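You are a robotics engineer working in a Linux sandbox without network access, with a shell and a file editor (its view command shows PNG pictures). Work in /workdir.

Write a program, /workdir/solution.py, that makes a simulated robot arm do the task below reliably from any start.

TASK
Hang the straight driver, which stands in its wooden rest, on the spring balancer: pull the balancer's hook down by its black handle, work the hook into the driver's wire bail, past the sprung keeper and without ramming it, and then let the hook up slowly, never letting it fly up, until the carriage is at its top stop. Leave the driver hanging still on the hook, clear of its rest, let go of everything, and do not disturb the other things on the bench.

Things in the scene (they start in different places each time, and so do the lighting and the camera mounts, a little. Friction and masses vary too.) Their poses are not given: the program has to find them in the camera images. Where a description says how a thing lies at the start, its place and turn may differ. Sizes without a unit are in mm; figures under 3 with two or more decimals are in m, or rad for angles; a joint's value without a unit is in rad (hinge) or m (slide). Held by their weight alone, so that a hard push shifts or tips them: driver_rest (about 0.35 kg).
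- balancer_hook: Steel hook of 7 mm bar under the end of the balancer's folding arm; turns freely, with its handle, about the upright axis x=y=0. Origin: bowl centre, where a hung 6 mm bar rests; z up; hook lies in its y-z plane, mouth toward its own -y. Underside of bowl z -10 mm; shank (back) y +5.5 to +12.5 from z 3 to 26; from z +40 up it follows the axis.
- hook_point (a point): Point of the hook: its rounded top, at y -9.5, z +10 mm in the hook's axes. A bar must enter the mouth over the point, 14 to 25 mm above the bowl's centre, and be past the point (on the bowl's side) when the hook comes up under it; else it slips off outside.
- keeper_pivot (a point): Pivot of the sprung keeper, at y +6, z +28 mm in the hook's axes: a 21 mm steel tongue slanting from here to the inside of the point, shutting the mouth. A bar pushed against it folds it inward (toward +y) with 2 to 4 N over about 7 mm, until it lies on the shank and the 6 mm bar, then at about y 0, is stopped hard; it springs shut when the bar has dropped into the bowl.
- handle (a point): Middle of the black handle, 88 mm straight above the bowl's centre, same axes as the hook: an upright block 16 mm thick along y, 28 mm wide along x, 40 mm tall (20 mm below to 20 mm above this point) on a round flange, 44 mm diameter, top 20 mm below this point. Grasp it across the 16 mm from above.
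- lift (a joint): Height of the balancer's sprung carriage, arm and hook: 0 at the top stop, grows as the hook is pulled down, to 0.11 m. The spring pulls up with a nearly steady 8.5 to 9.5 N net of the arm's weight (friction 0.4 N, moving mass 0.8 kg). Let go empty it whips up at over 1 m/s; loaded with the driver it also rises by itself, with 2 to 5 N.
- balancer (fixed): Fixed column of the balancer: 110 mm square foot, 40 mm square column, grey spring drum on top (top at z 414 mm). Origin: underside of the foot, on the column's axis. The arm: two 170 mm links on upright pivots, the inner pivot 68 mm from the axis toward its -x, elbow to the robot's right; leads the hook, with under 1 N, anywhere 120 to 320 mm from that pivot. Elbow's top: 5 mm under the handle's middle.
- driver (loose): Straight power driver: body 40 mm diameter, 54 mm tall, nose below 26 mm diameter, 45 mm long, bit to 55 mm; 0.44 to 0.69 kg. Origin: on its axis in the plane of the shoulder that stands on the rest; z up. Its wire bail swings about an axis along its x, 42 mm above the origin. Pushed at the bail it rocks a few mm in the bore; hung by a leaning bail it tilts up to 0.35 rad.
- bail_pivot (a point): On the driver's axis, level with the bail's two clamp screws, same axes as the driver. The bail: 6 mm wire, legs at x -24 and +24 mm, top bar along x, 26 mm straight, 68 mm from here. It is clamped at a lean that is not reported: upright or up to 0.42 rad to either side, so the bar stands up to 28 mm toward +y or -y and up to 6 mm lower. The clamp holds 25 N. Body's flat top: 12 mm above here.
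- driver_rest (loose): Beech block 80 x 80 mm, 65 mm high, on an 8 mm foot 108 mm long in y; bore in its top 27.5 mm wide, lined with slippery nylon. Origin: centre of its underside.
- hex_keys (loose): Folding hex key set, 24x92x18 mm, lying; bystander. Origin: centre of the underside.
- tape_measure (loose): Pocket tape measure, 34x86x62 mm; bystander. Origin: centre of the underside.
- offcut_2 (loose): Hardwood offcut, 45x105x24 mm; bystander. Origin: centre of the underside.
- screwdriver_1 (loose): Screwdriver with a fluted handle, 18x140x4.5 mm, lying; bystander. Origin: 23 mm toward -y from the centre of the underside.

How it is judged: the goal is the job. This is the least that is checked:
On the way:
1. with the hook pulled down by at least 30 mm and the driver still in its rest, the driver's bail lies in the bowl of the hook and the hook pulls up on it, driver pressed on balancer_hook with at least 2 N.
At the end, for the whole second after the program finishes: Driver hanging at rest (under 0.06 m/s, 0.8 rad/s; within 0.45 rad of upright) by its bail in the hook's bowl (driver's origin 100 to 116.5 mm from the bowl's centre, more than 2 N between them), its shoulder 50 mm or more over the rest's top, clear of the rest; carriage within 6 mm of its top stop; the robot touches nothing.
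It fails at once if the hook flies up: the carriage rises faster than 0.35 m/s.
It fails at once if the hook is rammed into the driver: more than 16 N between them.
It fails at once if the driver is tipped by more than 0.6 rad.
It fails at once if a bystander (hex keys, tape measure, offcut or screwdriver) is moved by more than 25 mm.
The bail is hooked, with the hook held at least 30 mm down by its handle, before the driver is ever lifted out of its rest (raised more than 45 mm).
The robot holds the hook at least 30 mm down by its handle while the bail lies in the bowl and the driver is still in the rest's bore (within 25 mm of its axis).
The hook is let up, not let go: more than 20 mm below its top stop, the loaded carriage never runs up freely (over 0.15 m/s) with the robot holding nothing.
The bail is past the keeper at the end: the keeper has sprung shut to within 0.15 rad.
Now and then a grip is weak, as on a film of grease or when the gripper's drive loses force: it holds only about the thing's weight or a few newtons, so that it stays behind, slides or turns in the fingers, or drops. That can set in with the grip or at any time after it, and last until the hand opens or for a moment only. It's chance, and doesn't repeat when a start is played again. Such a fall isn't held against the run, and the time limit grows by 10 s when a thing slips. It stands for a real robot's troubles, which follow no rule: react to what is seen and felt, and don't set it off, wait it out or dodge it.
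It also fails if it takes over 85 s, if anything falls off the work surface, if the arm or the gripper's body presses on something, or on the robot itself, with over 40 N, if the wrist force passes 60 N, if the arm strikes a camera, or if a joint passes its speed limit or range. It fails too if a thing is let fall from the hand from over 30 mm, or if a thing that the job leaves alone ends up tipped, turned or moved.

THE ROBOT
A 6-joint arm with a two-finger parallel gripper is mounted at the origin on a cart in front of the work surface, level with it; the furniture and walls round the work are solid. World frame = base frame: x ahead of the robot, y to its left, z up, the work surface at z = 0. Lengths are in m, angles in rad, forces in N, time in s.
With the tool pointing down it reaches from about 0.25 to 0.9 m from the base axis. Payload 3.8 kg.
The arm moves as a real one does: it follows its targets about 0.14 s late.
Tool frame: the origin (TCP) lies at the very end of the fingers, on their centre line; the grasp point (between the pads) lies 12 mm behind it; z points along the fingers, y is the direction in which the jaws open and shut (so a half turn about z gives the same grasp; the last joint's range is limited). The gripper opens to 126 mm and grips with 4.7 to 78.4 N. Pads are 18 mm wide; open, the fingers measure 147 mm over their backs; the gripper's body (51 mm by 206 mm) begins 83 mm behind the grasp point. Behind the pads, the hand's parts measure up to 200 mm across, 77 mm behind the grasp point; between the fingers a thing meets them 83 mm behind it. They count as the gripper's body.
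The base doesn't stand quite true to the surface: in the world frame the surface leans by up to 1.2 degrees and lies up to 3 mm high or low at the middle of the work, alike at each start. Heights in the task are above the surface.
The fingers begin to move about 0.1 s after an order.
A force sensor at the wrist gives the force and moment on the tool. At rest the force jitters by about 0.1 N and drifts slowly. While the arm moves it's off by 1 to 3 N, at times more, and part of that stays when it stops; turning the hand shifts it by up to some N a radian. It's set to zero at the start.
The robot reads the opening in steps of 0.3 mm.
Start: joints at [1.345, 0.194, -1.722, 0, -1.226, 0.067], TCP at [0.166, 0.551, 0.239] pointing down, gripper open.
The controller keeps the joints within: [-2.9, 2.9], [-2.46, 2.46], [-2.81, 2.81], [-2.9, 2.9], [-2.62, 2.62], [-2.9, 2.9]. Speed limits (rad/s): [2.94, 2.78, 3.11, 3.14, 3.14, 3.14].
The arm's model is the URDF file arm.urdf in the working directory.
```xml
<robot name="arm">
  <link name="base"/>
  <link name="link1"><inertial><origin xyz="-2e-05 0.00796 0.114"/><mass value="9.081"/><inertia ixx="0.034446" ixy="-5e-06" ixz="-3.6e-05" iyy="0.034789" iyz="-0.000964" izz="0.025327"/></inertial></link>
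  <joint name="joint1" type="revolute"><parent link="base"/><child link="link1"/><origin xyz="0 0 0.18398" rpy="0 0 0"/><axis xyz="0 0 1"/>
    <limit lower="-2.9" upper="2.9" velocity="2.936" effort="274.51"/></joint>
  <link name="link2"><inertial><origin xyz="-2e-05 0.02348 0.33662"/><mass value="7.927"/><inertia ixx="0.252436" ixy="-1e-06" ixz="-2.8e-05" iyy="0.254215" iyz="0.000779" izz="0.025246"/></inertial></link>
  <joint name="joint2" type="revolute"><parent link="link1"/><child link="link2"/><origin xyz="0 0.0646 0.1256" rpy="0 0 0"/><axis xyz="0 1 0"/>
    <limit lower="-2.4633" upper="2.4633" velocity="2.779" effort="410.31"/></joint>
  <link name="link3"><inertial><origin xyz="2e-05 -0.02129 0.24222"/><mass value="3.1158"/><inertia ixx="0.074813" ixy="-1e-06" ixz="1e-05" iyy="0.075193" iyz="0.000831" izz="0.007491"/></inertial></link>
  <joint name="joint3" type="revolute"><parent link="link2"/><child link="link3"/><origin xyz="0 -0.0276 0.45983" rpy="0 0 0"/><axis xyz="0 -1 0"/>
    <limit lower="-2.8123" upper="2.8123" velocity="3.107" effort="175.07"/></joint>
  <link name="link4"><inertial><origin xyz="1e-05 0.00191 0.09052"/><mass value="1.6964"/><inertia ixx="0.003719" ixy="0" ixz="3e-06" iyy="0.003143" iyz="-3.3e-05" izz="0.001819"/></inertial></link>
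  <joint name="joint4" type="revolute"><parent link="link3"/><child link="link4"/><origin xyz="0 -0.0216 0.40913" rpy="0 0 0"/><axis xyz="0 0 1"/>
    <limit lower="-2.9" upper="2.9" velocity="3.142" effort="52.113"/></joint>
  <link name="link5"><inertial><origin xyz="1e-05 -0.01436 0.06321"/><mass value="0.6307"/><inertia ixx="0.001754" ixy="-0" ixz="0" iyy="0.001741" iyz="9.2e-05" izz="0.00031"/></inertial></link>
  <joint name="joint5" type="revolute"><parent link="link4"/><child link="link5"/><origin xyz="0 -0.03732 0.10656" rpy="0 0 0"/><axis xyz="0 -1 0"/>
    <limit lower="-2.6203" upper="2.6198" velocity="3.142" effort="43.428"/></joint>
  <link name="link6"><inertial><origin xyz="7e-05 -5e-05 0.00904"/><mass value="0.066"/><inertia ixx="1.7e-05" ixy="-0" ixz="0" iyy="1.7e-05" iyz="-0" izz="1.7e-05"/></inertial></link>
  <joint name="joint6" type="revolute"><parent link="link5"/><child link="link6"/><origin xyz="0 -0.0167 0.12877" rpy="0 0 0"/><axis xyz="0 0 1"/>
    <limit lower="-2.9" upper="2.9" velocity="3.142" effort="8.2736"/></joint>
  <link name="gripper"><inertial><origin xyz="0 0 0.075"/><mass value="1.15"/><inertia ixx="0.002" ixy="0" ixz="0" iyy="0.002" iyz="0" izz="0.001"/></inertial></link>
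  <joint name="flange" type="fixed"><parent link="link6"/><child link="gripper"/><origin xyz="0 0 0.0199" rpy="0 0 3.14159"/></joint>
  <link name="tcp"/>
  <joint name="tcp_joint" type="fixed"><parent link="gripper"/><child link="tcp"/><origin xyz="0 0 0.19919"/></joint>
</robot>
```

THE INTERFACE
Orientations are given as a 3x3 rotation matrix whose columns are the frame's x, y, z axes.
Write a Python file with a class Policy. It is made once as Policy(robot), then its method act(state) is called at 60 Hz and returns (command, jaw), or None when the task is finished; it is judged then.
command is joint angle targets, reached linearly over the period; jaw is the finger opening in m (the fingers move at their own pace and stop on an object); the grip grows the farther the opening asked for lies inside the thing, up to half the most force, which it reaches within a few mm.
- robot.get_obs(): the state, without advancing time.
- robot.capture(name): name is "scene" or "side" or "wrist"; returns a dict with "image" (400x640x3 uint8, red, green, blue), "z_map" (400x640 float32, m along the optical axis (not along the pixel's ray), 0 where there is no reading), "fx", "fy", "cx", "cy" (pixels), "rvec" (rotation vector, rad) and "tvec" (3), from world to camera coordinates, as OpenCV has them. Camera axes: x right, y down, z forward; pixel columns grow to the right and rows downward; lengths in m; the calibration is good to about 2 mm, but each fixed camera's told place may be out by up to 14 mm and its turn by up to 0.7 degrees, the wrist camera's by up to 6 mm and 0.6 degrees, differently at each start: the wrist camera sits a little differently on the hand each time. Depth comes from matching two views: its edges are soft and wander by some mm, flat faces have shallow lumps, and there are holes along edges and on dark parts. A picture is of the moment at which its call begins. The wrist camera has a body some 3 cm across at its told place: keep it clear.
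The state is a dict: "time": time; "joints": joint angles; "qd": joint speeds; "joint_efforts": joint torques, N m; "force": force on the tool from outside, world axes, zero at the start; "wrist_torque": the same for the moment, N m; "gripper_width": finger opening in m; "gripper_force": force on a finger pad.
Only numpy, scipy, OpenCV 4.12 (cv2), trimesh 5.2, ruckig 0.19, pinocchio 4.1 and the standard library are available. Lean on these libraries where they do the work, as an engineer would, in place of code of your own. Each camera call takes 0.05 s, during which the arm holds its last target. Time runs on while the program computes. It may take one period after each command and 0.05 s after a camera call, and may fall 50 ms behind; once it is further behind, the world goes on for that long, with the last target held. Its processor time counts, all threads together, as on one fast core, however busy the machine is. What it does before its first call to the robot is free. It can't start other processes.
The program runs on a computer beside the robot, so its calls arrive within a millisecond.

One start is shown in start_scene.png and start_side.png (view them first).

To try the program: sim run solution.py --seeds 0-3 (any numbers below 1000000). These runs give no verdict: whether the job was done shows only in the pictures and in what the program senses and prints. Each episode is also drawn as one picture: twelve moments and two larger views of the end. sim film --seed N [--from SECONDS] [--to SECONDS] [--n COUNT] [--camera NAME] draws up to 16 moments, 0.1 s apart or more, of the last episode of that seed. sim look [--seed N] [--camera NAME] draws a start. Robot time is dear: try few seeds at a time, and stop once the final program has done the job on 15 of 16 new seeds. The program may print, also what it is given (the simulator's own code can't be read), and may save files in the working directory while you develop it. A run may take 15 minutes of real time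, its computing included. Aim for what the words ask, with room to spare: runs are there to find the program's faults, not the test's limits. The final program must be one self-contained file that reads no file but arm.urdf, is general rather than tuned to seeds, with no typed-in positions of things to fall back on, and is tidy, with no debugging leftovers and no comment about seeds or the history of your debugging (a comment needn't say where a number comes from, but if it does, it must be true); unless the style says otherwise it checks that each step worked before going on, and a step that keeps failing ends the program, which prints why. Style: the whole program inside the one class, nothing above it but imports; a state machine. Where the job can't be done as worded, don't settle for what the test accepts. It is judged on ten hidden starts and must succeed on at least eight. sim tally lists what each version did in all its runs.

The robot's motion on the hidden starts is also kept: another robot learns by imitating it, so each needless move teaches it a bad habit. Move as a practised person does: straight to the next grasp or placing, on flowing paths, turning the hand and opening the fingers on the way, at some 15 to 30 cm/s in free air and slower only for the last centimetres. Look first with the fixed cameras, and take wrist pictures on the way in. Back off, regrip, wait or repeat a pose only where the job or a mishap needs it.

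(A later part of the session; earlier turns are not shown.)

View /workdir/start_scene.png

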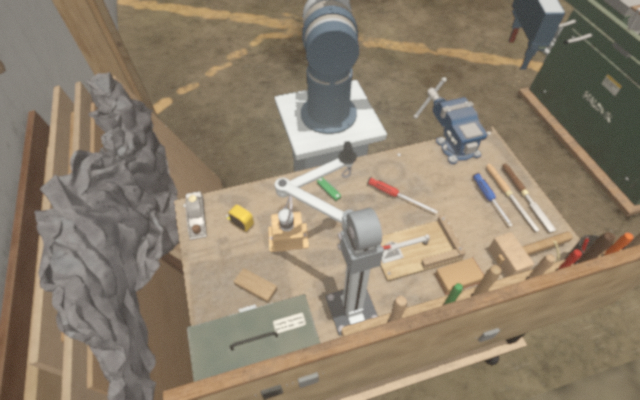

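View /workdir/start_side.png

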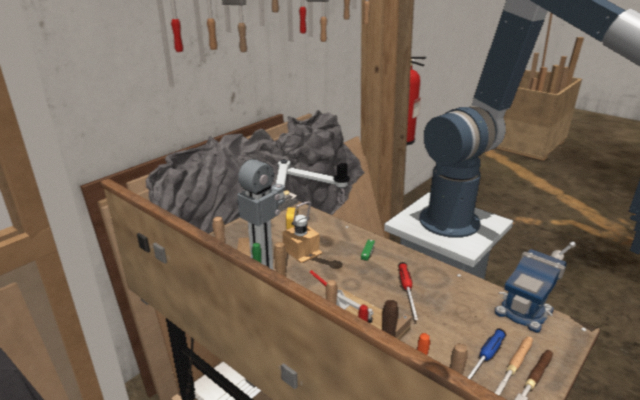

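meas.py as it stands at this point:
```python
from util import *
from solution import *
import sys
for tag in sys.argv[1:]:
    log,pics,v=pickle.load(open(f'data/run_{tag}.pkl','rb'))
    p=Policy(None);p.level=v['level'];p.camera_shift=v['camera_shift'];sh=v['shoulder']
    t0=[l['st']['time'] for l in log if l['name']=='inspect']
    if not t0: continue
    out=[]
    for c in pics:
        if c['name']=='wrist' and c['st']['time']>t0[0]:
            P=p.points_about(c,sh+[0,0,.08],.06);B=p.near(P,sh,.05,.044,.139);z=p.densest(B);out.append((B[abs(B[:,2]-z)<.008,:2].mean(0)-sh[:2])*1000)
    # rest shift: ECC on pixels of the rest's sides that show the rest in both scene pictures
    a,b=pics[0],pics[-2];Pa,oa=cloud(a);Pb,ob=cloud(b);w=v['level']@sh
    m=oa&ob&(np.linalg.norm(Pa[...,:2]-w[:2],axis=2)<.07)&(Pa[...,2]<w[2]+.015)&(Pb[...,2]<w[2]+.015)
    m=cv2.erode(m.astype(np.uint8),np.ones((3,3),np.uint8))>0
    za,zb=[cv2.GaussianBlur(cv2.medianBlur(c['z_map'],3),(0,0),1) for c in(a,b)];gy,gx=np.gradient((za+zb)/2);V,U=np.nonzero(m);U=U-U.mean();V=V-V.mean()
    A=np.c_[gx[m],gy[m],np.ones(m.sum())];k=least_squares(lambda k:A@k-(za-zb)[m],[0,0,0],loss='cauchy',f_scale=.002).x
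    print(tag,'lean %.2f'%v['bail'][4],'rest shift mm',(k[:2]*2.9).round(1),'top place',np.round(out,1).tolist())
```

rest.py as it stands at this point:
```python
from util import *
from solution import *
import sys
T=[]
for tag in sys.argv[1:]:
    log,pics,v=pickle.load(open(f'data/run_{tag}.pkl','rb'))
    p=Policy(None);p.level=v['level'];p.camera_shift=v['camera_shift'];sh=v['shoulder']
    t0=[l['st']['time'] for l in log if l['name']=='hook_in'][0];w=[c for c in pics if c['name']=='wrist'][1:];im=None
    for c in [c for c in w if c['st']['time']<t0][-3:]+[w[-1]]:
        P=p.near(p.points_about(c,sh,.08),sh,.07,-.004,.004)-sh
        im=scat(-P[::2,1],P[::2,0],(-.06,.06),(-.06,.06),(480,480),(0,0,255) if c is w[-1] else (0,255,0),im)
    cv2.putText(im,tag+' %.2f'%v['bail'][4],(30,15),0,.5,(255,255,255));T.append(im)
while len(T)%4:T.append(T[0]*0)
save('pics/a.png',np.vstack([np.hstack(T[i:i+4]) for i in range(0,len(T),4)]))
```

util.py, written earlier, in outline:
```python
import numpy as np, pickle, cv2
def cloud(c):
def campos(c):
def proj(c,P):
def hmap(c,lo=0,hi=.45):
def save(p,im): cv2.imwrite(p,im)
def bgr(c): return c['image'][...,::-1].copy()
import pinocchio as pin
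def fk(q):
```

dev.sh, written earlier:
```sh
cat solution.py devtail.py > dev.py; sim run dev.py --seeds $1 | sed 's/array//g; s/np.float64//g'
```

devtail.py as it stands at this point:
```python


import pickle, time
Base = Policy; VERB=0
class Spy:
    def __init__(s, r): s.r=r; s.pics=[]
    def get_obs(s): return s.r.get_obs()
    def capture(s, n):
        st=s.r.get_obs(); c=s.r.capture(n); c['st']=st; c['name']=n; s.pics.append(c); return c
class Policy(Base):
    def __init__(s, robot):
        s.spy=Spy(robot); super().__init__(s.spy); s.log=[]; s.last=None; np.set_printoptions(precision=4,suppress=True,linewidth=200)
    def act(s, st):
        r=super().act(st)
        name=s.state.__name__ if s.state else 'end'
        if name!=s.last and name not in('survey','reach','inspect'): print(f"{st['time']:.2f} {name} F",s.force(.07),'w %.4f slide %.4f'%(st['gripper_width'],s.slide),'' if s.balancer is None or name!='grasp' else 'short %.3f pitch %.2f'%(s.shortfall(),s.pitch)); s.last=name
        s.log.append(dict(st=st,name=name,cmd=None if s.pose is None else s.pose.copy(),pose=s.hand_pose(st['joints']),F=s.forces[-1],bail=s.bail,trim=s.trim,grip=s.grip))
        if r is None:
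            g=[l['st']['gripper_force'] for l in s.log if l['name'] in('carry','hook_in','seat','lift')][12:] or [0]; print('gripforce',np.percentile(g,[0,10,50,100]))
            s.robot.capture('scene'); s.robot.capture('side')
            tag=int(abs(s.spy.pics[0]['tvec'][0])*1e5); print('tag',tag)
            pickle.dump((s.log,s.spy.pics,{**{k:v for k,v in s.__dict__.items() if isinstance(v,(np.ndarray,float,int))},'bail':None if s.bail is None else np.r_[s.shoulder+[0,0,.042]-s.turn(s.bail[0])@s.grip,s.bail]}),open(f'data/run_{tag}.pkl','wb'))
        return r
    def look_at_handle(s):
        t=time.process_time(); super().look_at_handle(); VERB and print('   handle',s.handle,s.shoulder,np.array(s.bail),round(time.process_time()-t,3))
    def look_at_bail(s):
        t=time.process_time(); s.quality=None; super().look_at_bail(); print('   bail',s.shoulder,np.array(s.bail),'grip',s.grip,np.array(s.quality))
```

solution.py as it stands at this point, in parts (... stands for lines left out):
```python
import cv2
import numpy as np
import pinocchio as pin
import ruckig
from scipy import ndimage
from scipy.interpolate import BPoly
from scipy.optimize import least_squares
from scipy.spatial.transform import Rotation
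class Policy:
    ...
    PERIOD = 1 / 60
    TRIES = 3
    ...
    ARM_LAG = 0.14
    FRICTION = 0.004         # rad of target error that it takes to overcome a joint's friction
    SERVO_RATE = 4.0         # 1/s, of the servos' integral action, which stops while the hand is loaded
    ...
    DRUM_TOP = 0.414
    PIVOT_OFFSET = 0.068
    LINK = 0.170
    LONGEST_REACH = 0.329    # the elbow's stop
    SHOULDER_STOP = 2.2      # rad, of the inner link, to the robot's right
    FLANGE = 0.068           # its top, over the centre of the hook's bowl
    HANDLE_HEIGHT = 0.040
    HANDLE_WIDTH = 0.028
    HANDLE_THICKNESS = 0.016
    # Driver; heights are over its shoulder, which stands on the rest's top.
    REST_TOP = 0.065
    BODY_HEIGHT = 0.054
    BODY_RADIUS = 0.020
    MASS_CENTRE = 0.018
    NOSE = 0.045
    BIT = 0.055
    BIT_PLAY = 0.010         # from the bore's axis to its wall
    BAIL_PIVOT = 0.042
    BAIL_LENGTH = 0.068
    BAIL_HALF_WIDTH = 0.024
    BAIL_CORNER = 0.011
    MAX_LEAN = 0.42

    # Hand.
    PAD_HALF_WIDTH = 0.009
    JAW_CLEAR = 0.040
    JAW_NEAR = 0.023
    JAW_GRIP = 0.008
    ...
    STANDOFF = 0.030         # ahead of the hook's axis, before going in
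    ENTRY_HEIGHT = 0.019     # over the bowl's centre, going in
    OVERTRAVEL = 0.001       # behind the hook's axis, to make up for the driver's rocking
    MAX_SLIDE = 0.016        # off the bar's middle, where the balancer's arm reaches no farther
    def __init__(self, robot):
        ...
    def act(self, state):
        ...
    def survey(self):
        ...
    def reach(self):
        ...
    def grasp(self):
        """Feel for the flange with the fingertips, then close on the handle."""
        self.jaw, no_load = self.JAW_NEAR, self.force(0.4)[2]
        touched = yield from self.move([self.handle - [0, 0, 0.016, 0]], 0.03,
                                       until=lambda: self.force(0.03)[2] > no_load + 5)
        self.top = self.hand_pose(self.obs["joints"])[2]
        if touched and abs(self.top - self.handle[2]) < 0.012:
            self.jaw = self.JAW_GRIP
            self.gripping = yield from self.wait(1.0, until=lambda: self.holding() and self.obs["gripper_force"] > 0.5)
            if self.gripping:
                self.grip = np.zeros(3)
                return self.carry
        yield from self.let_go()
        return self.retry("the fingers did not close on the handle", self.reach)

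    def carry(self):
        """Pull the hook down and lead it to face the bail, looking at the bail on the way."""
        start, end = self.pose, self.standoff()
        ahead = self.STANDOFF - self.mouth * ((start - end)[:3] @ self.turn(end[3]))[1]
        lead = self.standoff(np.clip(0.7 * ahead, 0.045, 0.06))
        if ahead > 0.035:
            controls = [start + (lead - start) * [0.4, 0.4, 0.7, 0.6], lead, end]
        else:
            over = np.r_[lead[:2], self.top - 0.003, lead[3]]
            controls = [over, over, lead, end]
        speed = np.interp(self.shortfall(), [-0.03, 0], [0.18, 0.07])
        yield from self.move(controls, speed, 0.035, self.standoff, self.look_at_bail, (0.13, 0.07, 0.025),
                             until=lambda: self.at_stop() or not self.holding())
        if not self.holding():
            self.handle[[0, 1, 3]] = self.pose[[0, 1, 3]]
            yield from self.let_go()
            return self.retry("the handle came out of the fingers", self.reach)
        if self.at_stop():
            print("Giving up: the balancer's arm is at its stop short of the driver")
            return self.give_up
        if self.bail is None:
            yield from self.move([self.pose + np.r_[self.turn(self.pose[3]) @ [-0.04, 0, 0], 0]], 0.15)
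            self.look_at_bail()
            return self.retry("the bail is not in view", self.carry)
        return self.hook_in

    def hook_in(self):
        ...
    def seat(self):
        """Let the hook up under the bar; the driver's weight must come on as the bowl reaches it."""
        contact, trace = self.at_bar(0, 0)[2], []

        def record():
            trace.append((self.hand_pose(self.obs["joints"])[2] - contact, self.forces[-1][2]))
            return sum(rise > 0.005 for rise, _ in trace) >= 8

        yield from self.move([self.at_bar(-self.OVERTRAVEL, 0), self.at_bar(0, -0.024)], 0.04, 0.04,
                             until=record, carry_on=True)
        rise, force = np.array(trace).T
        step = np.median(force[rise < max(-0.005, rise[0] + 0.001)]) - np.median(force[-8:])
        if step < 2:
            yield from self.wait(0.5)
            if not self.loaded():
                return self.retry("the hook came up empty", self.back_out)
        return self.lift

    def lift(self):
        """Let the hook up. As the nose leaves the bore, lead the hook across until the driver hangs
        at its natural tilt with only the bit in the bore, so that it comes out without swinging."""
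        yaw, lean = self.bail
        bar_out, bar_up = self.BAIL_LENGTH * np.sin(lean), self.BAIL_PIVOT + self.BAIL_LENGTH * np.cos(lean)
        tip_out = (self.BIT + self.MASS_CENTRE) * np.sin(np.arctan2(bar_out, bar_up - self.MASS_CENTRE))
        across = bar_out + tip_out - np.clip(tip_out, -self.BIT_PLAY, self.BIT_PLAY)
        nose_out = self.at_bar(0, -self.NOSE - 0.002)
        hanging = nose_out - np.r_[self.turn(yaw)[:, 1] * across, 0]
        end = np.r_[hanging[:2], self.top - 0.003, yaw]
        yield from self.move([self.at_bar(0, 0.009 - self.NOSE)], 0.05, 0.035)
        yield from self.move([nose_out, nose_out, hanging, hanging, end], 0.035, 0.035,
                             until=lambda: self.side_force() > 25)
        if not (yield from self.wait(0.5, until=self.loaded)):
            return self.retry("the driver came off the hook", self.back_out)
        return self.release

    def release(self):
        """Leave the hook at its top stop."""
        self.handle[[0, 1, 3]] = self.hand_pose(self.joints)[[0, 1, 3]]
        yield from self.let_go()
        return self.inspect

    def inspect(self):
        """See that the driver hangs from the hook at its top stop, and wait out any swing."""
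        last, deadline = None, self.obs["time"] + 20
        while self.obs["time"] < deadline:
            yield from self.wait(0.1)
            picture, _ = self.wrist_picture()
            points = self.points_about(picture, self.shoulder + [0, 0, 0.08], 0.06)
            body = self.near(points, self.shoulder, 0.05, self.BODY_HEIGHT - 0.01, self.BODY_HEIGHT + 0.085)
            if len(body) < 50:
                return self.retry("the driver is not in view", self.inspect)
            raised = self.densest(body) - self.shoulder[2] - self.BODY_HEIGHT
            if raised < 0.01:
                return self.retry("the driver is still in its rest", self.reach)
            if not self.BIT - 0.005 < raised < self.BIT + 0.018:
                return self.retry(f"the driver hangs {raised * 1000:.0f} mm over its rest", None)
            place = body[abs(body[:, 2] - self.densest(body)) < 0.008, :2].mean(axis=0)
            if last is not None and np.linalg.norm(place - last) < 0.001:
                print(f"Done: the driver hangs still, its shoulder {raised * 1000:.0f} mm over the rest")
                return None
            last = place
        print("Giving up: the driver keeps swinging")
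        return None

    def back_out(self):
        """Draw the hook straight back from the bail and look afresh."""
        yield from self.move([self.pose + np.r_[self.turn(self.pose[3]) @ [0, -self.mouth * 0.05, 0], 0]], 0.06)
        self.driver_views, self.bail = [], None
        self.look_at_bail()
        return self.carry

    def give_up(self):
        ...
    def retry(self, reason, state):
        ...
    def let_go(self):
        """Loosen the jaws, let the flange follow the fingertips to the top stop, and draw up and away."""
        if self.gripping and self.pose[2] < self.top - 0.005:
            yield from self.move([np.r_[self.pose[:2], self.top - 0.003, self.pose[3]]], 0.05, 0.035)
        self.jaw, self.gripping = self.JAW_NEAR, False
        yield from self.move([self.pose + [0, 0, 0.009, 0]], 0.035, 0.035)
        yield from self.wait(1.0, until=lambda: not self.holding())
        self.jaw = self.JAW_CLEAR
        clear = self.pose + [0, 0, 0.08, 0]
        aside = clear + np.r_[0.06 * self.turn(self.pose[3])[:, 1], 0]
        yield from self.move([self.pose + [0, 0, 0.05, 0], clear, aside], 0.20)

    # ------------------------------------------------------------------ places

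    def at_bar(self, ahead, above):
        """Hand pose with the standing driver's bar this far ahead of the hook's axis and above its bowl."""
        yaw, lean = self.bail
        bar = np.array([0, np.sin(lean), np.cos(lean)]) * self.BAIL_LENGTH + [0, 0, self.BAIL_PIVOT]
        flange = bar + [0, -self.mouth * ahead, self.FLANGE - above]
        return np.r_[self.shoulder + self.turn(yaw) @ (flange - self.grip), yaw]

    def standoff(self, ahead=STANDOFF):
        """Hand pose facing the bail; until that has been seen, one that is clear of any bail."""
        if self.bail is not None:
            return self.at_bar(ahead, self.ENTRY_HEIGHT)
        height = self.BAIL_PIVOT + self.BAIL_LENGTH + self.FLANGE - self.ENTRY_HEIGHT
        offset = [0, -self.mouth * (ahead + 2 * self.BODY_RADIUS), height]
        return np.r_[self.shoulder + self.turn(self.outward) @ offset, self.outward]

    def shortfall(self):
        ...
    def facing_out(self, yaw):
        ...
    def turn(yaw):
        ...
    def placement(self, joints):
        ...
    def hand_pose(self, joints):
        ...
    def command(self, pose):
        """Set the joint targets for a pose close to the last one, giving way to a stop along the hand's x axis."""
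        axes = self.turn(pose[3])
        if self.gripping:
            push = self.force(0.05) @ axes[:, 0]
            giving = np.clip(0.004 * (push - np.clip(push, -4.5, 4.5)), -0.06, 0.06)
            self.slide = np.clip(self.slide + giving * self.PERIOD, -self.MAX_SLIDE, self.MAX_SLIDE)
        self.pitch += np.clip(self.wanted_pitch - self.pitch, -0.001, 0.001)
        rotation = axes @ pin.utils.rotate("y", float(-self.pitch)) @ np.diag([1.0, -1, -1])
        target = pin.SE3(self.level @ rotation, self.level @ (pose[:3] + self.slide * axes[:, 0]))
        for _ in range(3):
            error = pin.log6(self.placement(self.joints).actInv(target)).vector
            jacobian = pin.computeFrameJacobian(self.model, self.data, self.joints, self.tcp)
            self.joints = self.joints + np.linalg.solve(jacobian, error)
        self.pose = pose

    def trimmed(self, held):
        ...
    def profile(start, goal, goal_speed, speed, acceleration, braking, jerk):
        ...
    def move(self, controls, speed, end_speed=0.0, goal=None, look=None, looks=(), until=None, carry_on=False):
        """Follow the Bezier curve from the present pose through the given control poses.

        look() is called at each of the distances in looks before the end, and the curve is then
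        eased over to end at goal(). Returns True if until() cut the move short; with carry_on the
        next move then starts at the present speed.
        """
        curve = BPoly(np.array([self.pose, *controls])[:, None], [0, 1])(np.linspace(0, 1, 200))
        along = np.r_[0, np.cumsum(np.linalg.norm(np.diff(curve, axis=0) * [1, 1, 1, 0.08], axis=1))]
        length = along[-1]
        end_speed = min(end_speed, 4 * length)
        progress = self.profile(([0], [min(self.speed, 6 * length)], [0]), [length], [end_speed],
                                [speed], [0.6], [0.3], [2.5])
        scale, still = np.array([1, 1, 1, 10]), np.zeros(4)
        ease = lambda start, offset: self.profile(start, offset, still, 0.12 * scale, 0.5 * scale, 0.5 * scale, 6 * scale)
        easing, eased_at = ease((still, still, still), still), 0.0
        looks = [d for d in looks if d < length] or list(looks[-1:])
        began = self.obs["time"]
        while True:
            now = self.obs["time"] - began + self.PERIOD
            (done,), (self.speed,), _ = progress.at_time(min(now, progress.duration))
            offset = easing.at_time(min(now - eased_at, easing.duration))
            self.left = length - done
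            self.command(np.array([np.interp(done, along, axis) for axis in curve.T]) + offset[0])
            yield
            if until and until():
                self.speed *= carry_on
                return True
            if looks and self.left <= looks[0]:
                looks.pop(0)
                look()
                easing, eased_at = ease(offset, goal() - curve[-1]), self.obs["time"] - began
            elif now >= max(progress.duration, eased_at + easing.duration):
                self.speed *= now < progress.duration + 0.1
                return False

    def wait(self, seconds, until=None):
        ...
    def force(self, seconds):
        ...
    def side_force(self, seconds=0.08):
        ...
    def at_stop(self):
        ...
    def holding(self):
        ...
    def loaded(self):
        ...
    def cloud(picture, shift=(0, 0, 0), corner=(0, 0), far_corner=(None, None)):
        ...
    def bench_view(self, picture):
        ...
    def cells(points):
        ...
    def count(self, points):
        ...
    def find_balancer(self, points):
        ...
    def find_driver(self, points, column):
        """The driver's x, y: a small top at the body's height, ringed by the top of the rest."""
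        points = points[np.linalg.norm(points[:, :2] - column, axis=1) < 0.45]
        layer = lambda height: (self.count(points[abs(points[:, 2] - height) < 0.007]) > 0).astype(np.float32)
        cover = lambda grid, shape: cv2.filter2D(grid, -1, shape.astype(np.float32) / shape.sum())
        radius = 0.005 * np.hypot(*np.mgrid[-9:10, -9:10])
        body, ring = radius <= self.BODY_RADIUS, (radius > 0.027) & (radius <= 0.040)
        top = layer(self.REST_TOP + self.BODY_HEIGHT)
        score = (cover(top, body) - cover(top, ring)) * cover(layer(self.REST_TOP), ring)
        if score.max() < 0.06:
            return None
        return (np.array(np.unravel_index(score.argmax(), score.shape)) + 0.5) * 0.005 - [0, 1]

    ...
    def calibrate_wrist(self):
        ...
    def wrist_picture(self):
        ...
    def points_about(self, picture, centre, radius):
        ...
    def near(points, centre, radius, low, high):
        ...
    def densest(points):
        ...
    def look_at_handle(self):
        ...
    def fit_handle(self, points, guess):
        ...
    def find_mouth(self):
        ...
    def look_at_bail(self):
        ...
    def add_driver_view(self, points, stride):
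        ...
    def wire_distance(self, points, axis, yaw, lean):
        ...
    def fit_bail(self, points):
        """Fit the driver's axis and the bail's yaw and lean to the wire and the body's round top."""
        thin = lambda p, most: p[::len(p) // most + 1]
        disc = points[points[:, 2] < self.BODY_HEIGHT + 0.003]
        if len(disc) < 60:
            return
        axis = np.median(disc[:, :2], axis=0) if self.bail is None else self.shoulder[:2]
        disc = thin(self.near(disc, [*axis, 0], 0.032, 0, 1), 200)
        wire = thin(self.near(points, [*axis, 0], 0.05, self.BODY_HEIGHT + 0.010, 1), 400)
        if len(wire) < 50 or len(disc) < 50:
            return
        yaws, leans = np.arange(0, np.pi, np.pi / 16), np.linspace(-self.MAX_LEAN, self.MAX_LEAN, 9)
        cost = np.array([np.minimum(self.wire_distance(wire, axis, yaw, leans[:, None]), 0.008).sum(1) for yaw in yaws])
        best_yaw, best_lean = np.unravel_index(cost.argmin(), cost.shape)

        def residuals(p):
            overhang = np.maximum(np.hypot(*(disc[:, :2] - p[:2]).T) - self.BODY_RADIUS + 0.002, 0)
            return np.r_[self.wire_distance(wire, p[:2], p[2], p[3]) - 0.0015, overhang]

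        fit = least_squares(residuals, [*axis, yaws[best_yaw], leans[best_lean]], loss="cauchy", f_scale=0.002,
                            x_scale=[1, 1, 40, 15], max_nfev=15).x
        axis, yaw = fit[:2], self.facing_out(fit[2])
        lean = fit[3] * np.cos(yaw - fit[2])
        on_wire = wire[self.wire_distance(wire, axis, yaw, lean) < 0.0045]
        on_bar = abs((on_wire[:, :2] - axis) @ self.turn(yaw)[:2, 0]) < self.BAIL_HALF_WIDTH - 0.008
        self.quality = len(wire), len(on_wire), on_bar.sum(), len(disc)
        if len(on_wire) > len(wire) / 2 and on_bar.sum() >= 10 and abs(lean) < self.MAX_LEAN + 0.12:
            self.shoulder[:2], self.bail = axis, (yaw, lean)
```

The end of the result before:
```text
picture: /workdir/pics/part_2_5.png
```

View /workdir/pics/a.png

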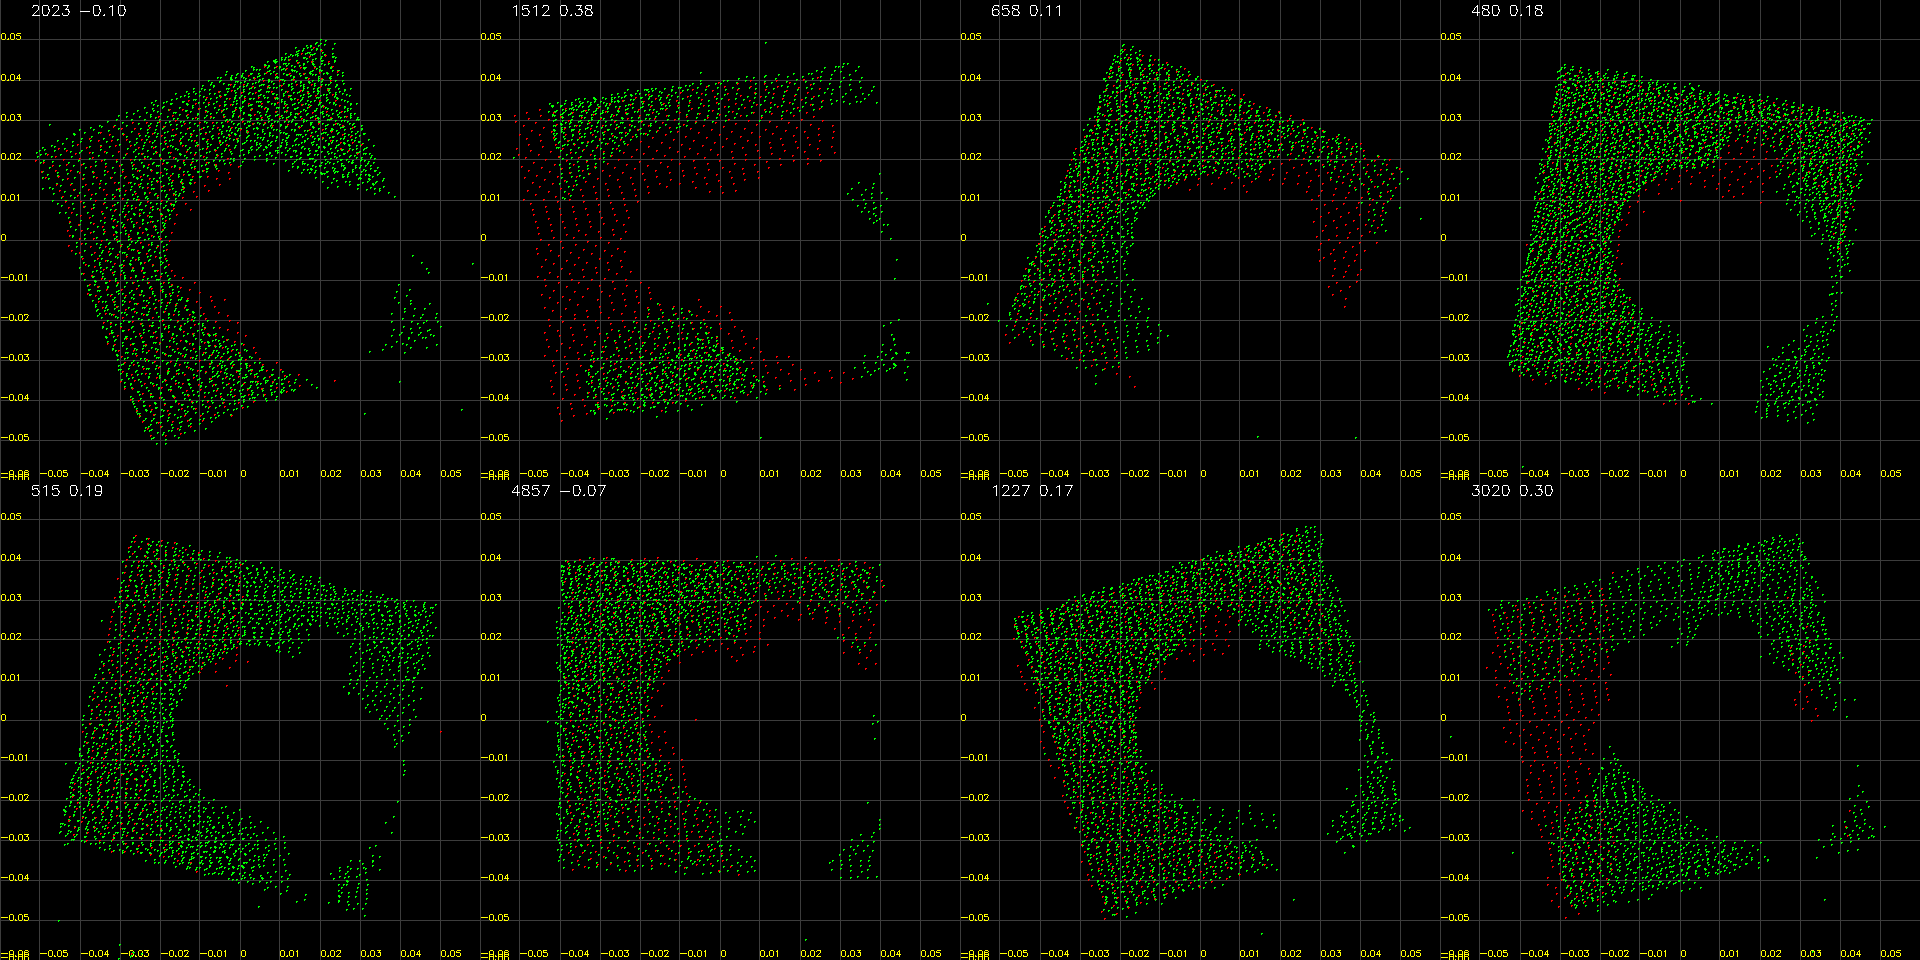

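```bash
cd /workdir; python - <<'E'
s=open('solution.py').read()
def rep(a,b,n=1):
    global s
    assert s.count(a)==n,(a,s.count(a)); s=s.replace(a,b)
def between(a,b,new):
    global s
    i=s.index(a); j=s.index(b,i); s=s[:i]+new+s[j:]
rep("    BIT_PLAY = 0.010         # from the bore's axis to its wall\n","    NOSE_PLAY = 0.0015       # in the bore\n")
between('''        yield from self.move([self.at_bar(-self.OVERTRAVEL, 0)''','''        rise, force =''','''        yield from self.move(self.way_up(0.024), 0.04, 0.04, until=record, carry_on=True)
''')
between('''    def lift(self)''','''        if not (yield from self.wait(0.5, until=self.loaded))''','''    def lift(self):
        """Let the hook up slowly, with the driver on it, to just under the top stop."""
        yield from self.move(self.way_up(self.top - 0.003 - self.at_bar(0, 0)[2]), 0.04, 0.035,
                             until=lambda: self.side_force() > 25)
''')
rep('''    def standoff(''','''    def way_up(self, end):
        """Hand poses from the present height until the driver is raised by end.

        A driver tilts when hung by a leaning bail. The hook is led across as fast as the nose's play
        in the bore lets it, so that the nose neither pushes the rest along nor swings out of it.
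        """
        yaw, lean = self.bail
        bar_out, bar_up = self.BAIL_LENGTH * np.sin(lean), self.BAIL_PIVOT + self.BAIL_LENGTH * np.cos(lean)
        hanging_tilt = abs(np.arctan2(bar_out, bar_up - self.MASS_CENTRE))
        poses = []
        for raised in np.linspace(self.pose[2] - self.at_bar(0, 0)[2], end, 60)[1:]:
            carried = np.clip(raised / 0.005, 0, 1)
            in_bore = max(self.NOSE - raised, 0)
            tilt = carried * min(hanging_tilt, 0.8 * self.NOSE_PLAY / (in_bore + 0.004), 0.25)
            across = -np.sign(lean) * tilt * (bar_up + self.NOSE) * self.turn(yaw)[:, 1]
            poses.append(self.at_bar((carried - 1) * self.OVERTRAVEL, -raised) + np.r_[across, 0])
        return poses

    def standoff(''')
open('solution.py','w').write(s)
s=open('devtail.py').read()
s=s.replace("; print('   bail',s.shoulder","; s.left<.03 and print('   bail',s.shoulder").replace("name not in('survey','reach','inspect')","name not in('survey','reach','inspect','carry','seat','lift','release')")
open('devtail.py','w').write(s)
E
bash dev.sh 5,2,3,9 | tee out.txt; T=$(grep tag out.txt | awk '{print $2}'); python meas.py $T; python rest.py $T; mv pics/a.png pics/c.png; python plot.py 1512 1262 932
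```

View /workdir/pics/c.png

View /workdir/pics/a.png

```text
seed 5: ran (12.42 s)
  peaks (forces smoothed over 0.04 s; joint_speed as a share of its limit): {'wrist_N': 10.07, 'joint_speed': 0.36}
  printed:
    3.52 grasp F [-0.3012 -0.7084 -0.7743] w 0.0399 slide 0.0000 short -0.094 pitch 0.00
       bail [ 0.4217 -0.2395  0.0575] [0.2511 0.3803] grip [-0.0002  0.     -0.002 ] [388 288 162 184]
    5.67 hook_in F [-0.022  -0.3464  8.7214] w 0.0158 slide 0.0000 
    Done: the driver hangs still, its shoulder 61 mm over the rest
    10.97 end F [ 0.5392 -0.2997  0.1701] w 0.0399 slide 0.0000 
    gripforce [39.7972 40.2642 41.0512 41.7554]
    tag 1512
seed 2: ran (12.25 s)
  peaks (forces smoothed over 0.04 s; joint_speed as a share of its limit): {'wrist_N': 10.43, 'joint_speed': 0.3}
  printed:
    3.57 grasp F [ 0.3085  0.1169 -0.086 ] w 0.0399 slide 0.0000 short -0.115 pitch 0.00
       bail [ 0.458  -0.1989  0.0594] [ 0.024  -0.3006] grip [ 0.      0.     -0.0005] [398 274  50 184]
    5.52 hook_in F [-1.248  -0.522   8.6518] w 0.0158 slide 0.0000 
    Done: the driver hangs still, its shoulder 59 mm over the rest
    10.80 end F [-0.1533 -0.3341 -0.0555] w 0.0399 slide 0.0000 
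    gripforce [39.043  39.0821 39.4675 40.2311]
    tag 1262
seed 3: ran (12.37 s)
  peaks (forces smoothed over 0.04 s; joint_speed as a share of its limit): {'wrist_N': 9.81, 'joint_speed': 0.28}
  printed:
    3.52 grasp F [-0.2848 -0.3204 -0.4082] w 0.0399 slide 0.0000 short -0.078 pitch 0.00
       bail [ 0.4065 -0.2483  0.0596] [-0.043   0.3089] grip [0.0001 0.     0.0036] [350 268 136 183]
    5.68 hook_in F [ 0.0056 -0.2476  9.5385] w 0.0158 slide 0.0000 
    Done: the driver hangs still, its shoulder 61 mm over the rest
    10.92 end F [ 0.0021 -0.6118 -0.5208] w 0.0399 slide 0.0000 
    gripforce [39.5904 40.1733 40.5702 41.1675]
    tag 932
seed 9: ran (12.33 s)
  peaks (forces smoothed over 0.04 s; joint_speed as a share of its limit): {'wrist_N': 10.11, 'joint_speed': 0.4}
  printed:
    3.85 grasp F [-0.2918 -0.7397 -0.5483] w 0.0399 slide 0.0000 short -0.107 pitch 0.00
       bail [ 0.5053 -0.3154  0.0645] [ 0.1225 -0.0675] grip [-0.0017  0.      0.0015] [305 225  72 193]
    6.00 hook_in F [ 0.3352 -0.3287  8.95  ] w 0.0158 slide 0.0000 
    Done: the driver hangs still, its shoulder 59 mm over the rest
    10.88 end F [-0.415  -0.614  -0.1667] w 0.0399 slide 0.0000 
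    gripforce [39.1725 39.2523 39.4631 40.1628]
    tag 4857
seed 2 drawn, picture: /workdir/pics/film_58_2.png
seed 3 drawn, picture: /workdir/pics/film_58_3.png
seed 5 drawn, picture: /workdir/pics/film_58_5.png
seed 9 drawn, picture: /workdir/pics/film_58_9.png
4 run
1512 lean 0.38 rest shift mm [ 3.3 -0.6] top place [[9.8, -13.9], [9.8, -14.1]]
1262 lean -0.30 rest shift mm [-1.6  0.7] top place [[1.7, 14.9], [1.6, 15.4]]
932 lean 0.31 rest shift mm [ 2.5 -0.1] top place [[3.4, -4.6], [3.5, -5.1]]
4857 lean -0.07 rest shift mm [-2.7 -0.8] top place [[3.8, 6.8], [3.7, 6.2]]
```

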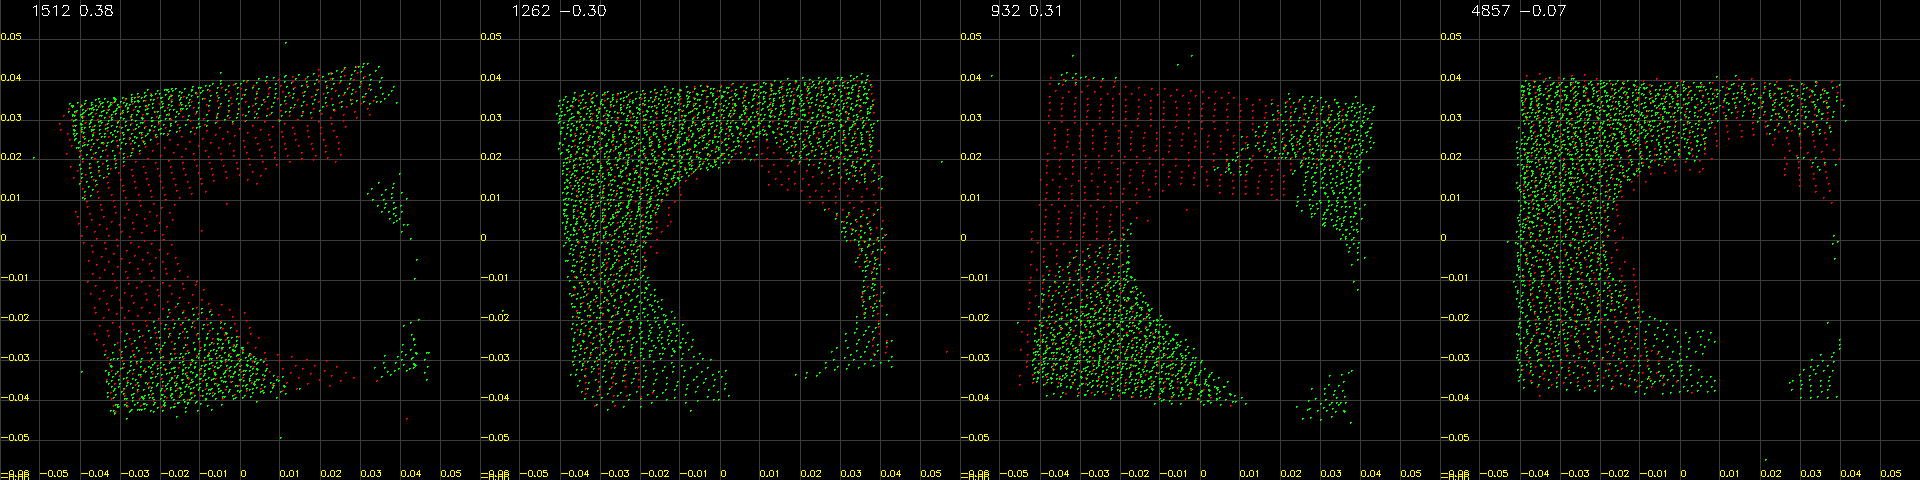

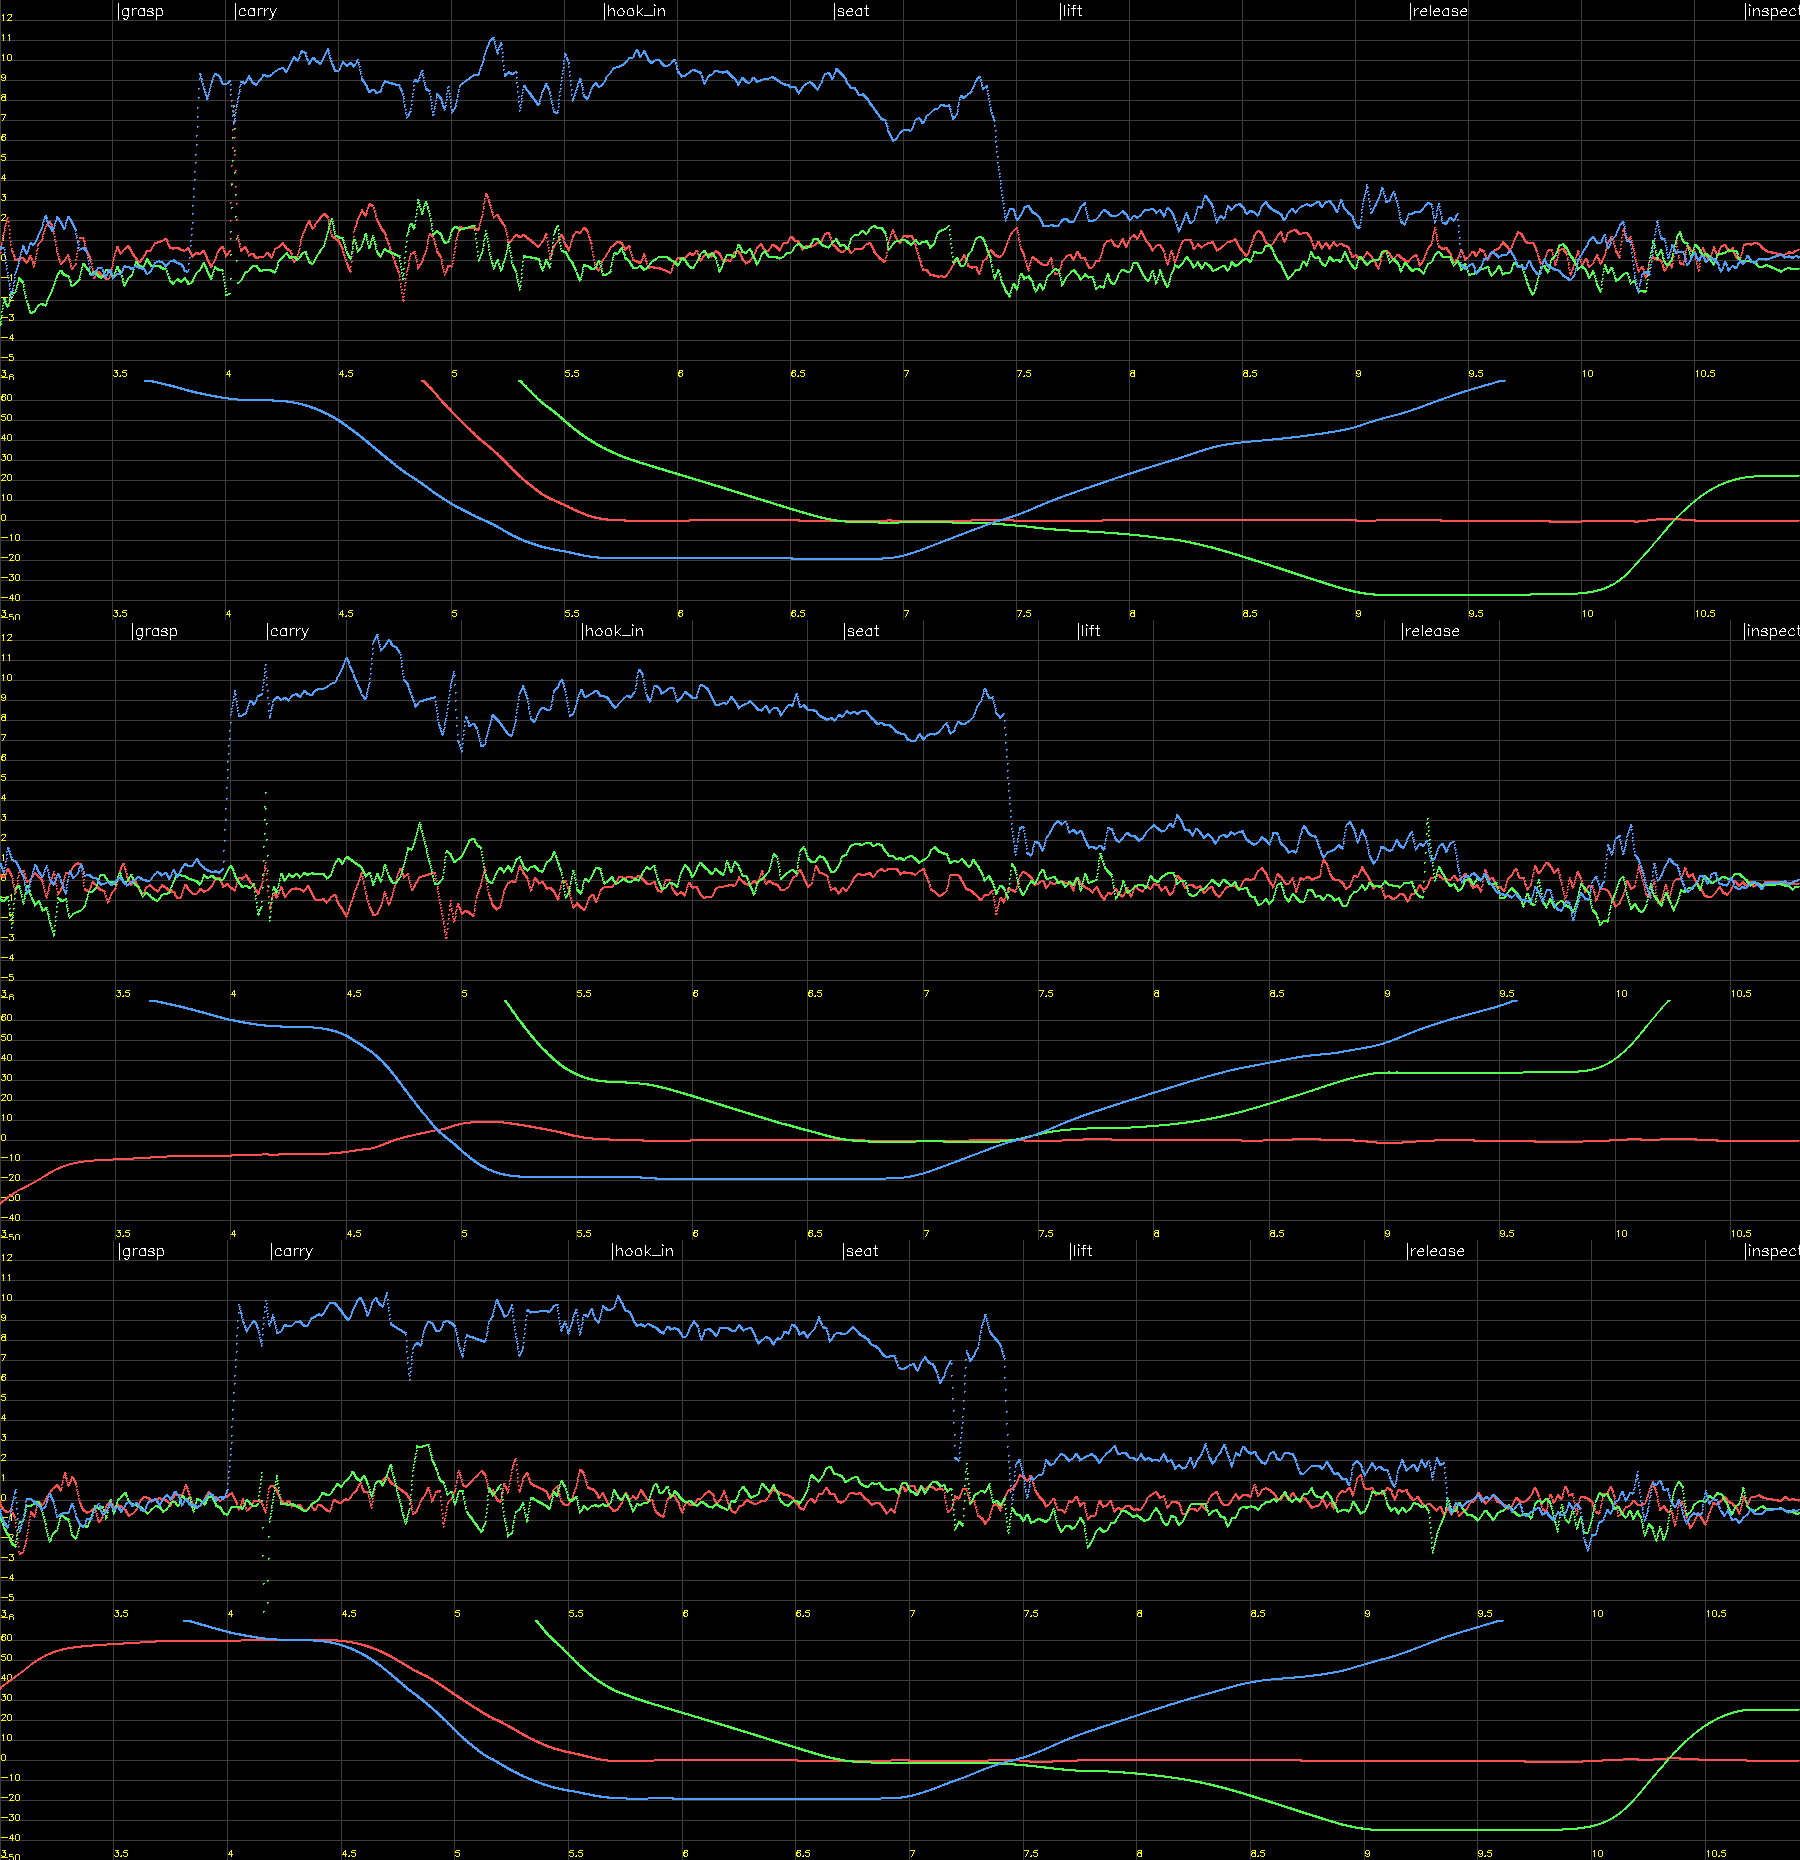

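```bash
cd /workdir; python - <<'E'
s=open('solution.py').read()
def rep(a,b,n=1):
    global s
    assert s.count(a)==n,(a,s.count(a)); s=s.replace(a,b)
def between(a,b,new):
    global s
    i=s.index(a); j=s.index(b,i); s=s[:i]+new+s[j:]
rep("        self.quality = len(wire), len(on_wire), on_bar.sum(), len(disc)\n","")
between('''        yield from self.move(controls, speed''','''        if self.at_stop():''','''        slipped = lambda: not self.holding() or abs(self.grip[0]) > 0.008
        yield from self.move(controls, speed, 0.035, self.standoff, self.look_at_bail, (0.13, 0.07, 0.025),
                             until=lambda: slipped() or self.at_stop())
        if slipped():
            yield from self.let_go()
            return self.retry("the handle slipped in the fingers", self.reach)
''')
rep("        self.handle[[0, 1, 3]] = self.hand_pose(self.joints)[[0, 1, 3]]\n","")
rep('''        self.jaw, self.gripping = self.JAW_NEAR, False
''','''        if self.gripping:
            self.pose, self.slide = self.shifted([self.slide, 0, 0]), 0.0
            self.handle = self.shifted([self.grip[0], 0, self.handle[2] - self.pose[2]])
        self.jaw, self.gripping = self.JAW_NEAR, False
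''')
rep("self.move([self.pose + [0, 0, 0.009, 0]], 0.035, 0.035)","self.move([self.shifted([0, 0, 0.009])], 0.035, 0.035)")
between('''        clear = self.pose + [0, 0, 0.08, 0]''','''    # ------------------------------------------------------------------ places''','''        yield from self.move([self.shifted(step) for step in ([0, 0, 0.05], [0, 0, 0.08], [0, 0.06, 0.08])], 0.20)

''')
rep("self.pose + np.r_[self.turn(self.pose[3]) @ [-0.04, 0, 0], 0]","self.shifted([-0.04, 0, 0])")
rep("self.pose + np.r_[self.turn(self.pose[3]) @ [0, -self.mouth * 0.05, 0], 0]","self.shifted([0, -self.mouth * 0.05, 0])")
rep('''    def at_bar(''','''    def shifted(self, step):
        """The present pose, moved by a step along the hand's own x, its left and up."""
        return self.pose + np.r_[self.turn(self.pose[3]) @ step, 0]

    def at_bar(''')
rep('''                self.speed *= carry_on
''','''                self.speed = self.speed if carry_on else 0.0
''')
rep('''                self.speed *= now < progress.duration + 0.1
''','''                self.speed = self.speed if now < progress.duration + 0.1 else 0.0
''')
between('''            if len(body) < 50:''','''            if last is not None''','''            if len(body) < 50:
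                return self.retry("the driver is not in view", self.inspect)
            top = self.densest(body)
            raised = top - self.shoulder[2] - self.BODY_HEIGHT
            if raised < 0.01:
                self.driver_views, self.bail = [], None
                return self.retry("the driver is still in its rest", self.reach)
            if not self.BIT - 0.003 < raised < self.BIT + 0.013:
                return self.retry(f"the driver hangs wrongly, {raised * 1000:.0f} mm over its rest", None)
            if len(self.near(points, self.shoulder, 0.04, -0.004, 0.004)) < 50:
                return self.retry("the rest is not in its place", None)
            place = body[abs(body[:, 2] - top) < 0.008, :2].mean(axis=0)
''')
open('solution.py','w').write(s)
s=open('devtail.py').read()
s=s.replace(",np.array(s.quality))",")").replace("s.quality=None; ","")
s+='''    def find_mouth(s):
        b=s.handle[:3]-[0,0,s.FLANGE]; k=s.near(np.vstack(s.hook_views),b,.016,.015,.03); print('   shank',len(k),len(k) and np.median((k-b)@s.turn(s.handle[3])[:,1]).round(4))
        return super().find_mouth()
'''
open('devtail.py','w').write(s)
E
python - <<'E'
from util import *
import glob,re
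src=open('solution.py').read().replace("        if score.max() < 0.06:","        i,j=np.unravel_index(score.argmax(),score.shape);z=score.copy();z[max(i-10,0):i+11,j-10:j+11]=0;print('%.2f/%.3f'%(score.max(),z.max()),end=' ')\n        if score.max() < 0.06:")
exec(src);p=Policy(None)
for f in sorted(glob.glob('data/start*')):
    d=pickle.load(open(f,'rb'))
    for n in('scene','side'):
        P,_=p.bench_view(d[n]);b=p.find_balancer(P);p.find_driver(P,b[0])
    print('|',end=' ')
E
cat solution.py devtail.py > dev.py; cat >> dev.py <<'E'
    first=True
    def hook_in(s):
        if s.first:
            s.first=False; s.shoulder=s.shoulder+np.r_[0.013*s.turn(s.bail[0])[:2,1],0]
        return (yield from super().hook_in())
E
sim run dev.py --seeds 7
cat solution.py devtail.py > dev.py; cat >> dev.py <<'E'
    first=True
    def carry(s):
        if s.first:
            s.first=False
            yield from s.move([s.pose+[0,0,-.003,-2.7]],.1)
            yield from s.let_go()
            yield from s.move([np.r_[.35,.3,.40,.5]],.3)
            s.handle[3]=s.outward
            return s.reach
        return (yield from super().carry())
E
sim run dev.py --seeds 8
```

```text
0.67/0.010 0.40/0.016 | 0.50/0.010 0.49/0.016 | 0.66/0.013 0.41/0.025 | 0.58/0.019 0.51/0.023 | 0.50/0.016 0.45/0.025 | 0.48/0.021 0.43/0.025 | 0.50/0.014 0.40/0.023 | 0.53/0.012 0.40/0.021 | 0.64/0.013 0.02/0.015 | 0.61/0.015 0.03/0.020 | 0.49/0.014 0.14/0.015 | 0.69/0.015 0.37/0.026 | 0.45/0.021 0.41/0.025 | 0.35/0.010 0.54/0.021 | 0.56/0.012 0.02/0.025 | 0.56/0.018 0.48/0.017 | 0.06/0.014 0.44/0.026 | 0.60/0.017 0.36/0.022 | 0.61/0.011 0.18/0.020 | 0.54/0.015 0.26/0.027 | 0.46/0.015 0.24/0.024 | 0.28/0.013 0.50/0.021 | 0.02/0.015 0.49/0.026 | 0.61/0.017 0.02/0.019 | 0.60/0.017 0.30/0.026 | 0.11/0.015 0.44/0.022 | 0.55/0.011 0.13/0.019 | 0.51/0.013 0.05/0.025 | 0.61/0.016 0.07/0.021 | 0.56/0.010 0.47/0.027 | seed 7: ran (15.98 s)
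  peaks (forces smoothed over 0.04 s; joint_speed as a share of its limit): {'wrist_N': 10.59, 'joint_speed': 0.29}
  printed:
       shank 182 0.0102
    3.58 grasp F [-0.3126  0.3335 -0.5184] w 0.0399 slide 0.0000 short -0.081 pitch 0.00
       bail [ 0.497  -0.2209  0.0626] [-0.167   0.1821] grip [0.0001 0.     0.0016]
    5.48 hook_in F [-0.1756  0.3466  9.1602] w 0.0158 slide 0.0000 
    Trying again: the hook came up empty
    7.62 back_out F [ 0.1337 -0.4176  8.5969] w 0.0158 slide 0.0000 
       bail [ 0.4975 -0.224   0.0627] [-0.1395  0.205 ] grip [0.0002 0.     0.0014]
       bail [ 0.4973 -0.2234  0.0627] [-0.154   0.2007] grip [0.0001 0.     0.0015]
    9.62 hook_in F [-0.0555  1.0558  9.277 ] w 0.0158 slide 0.0000 
    Done: the driver hangs still, its shoulder 60 mm over the rest
    14.53 end F [-0.2594 -0.725  -0.141 ] w 0.0399 slide 0.0000 
    gripforce [41.4577 41.6084 42.0909 43.8487]
    tag 480
seed 7 drawn, picture: /workdir/pics/film_59_7.png
1 run
seed 8: ran (32.73 s)
  peaks (forces smoothed over 0.04 s; joint_speed as a share of its limit): {'wrist_N': 16.44, 'joint_speed': 0.47}
  printed:
       shank 178 0.0101
    3.73 grasp F [-0.034   0.8256  0.218 ] w 0.0399 slide 0.0000 short -0.094 pitch 0.00
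       shank 121 -0.0007
    Trying again: the handle slipped in the fingers
       shank 3 0.0042
    Trying again: the handle slipped in the fingers
       shank 2 -0.0122
    Trying again: the fingers did not close on the handle
    Trying again: the wrist camera did not find the handle
    Trying again: the wrist camera did not find the handle
    Giving up: the wrist camera did not find the handle
    31.33 end F [0.9189 0.8008 0.1852] w 0.0399 slide 0.0000 
    gripforce [ 0.      0.      0.     61.8203]
    tag 515
seed 8 drawn, picture: /workdir/pics/film_60_8.png
1 run
```

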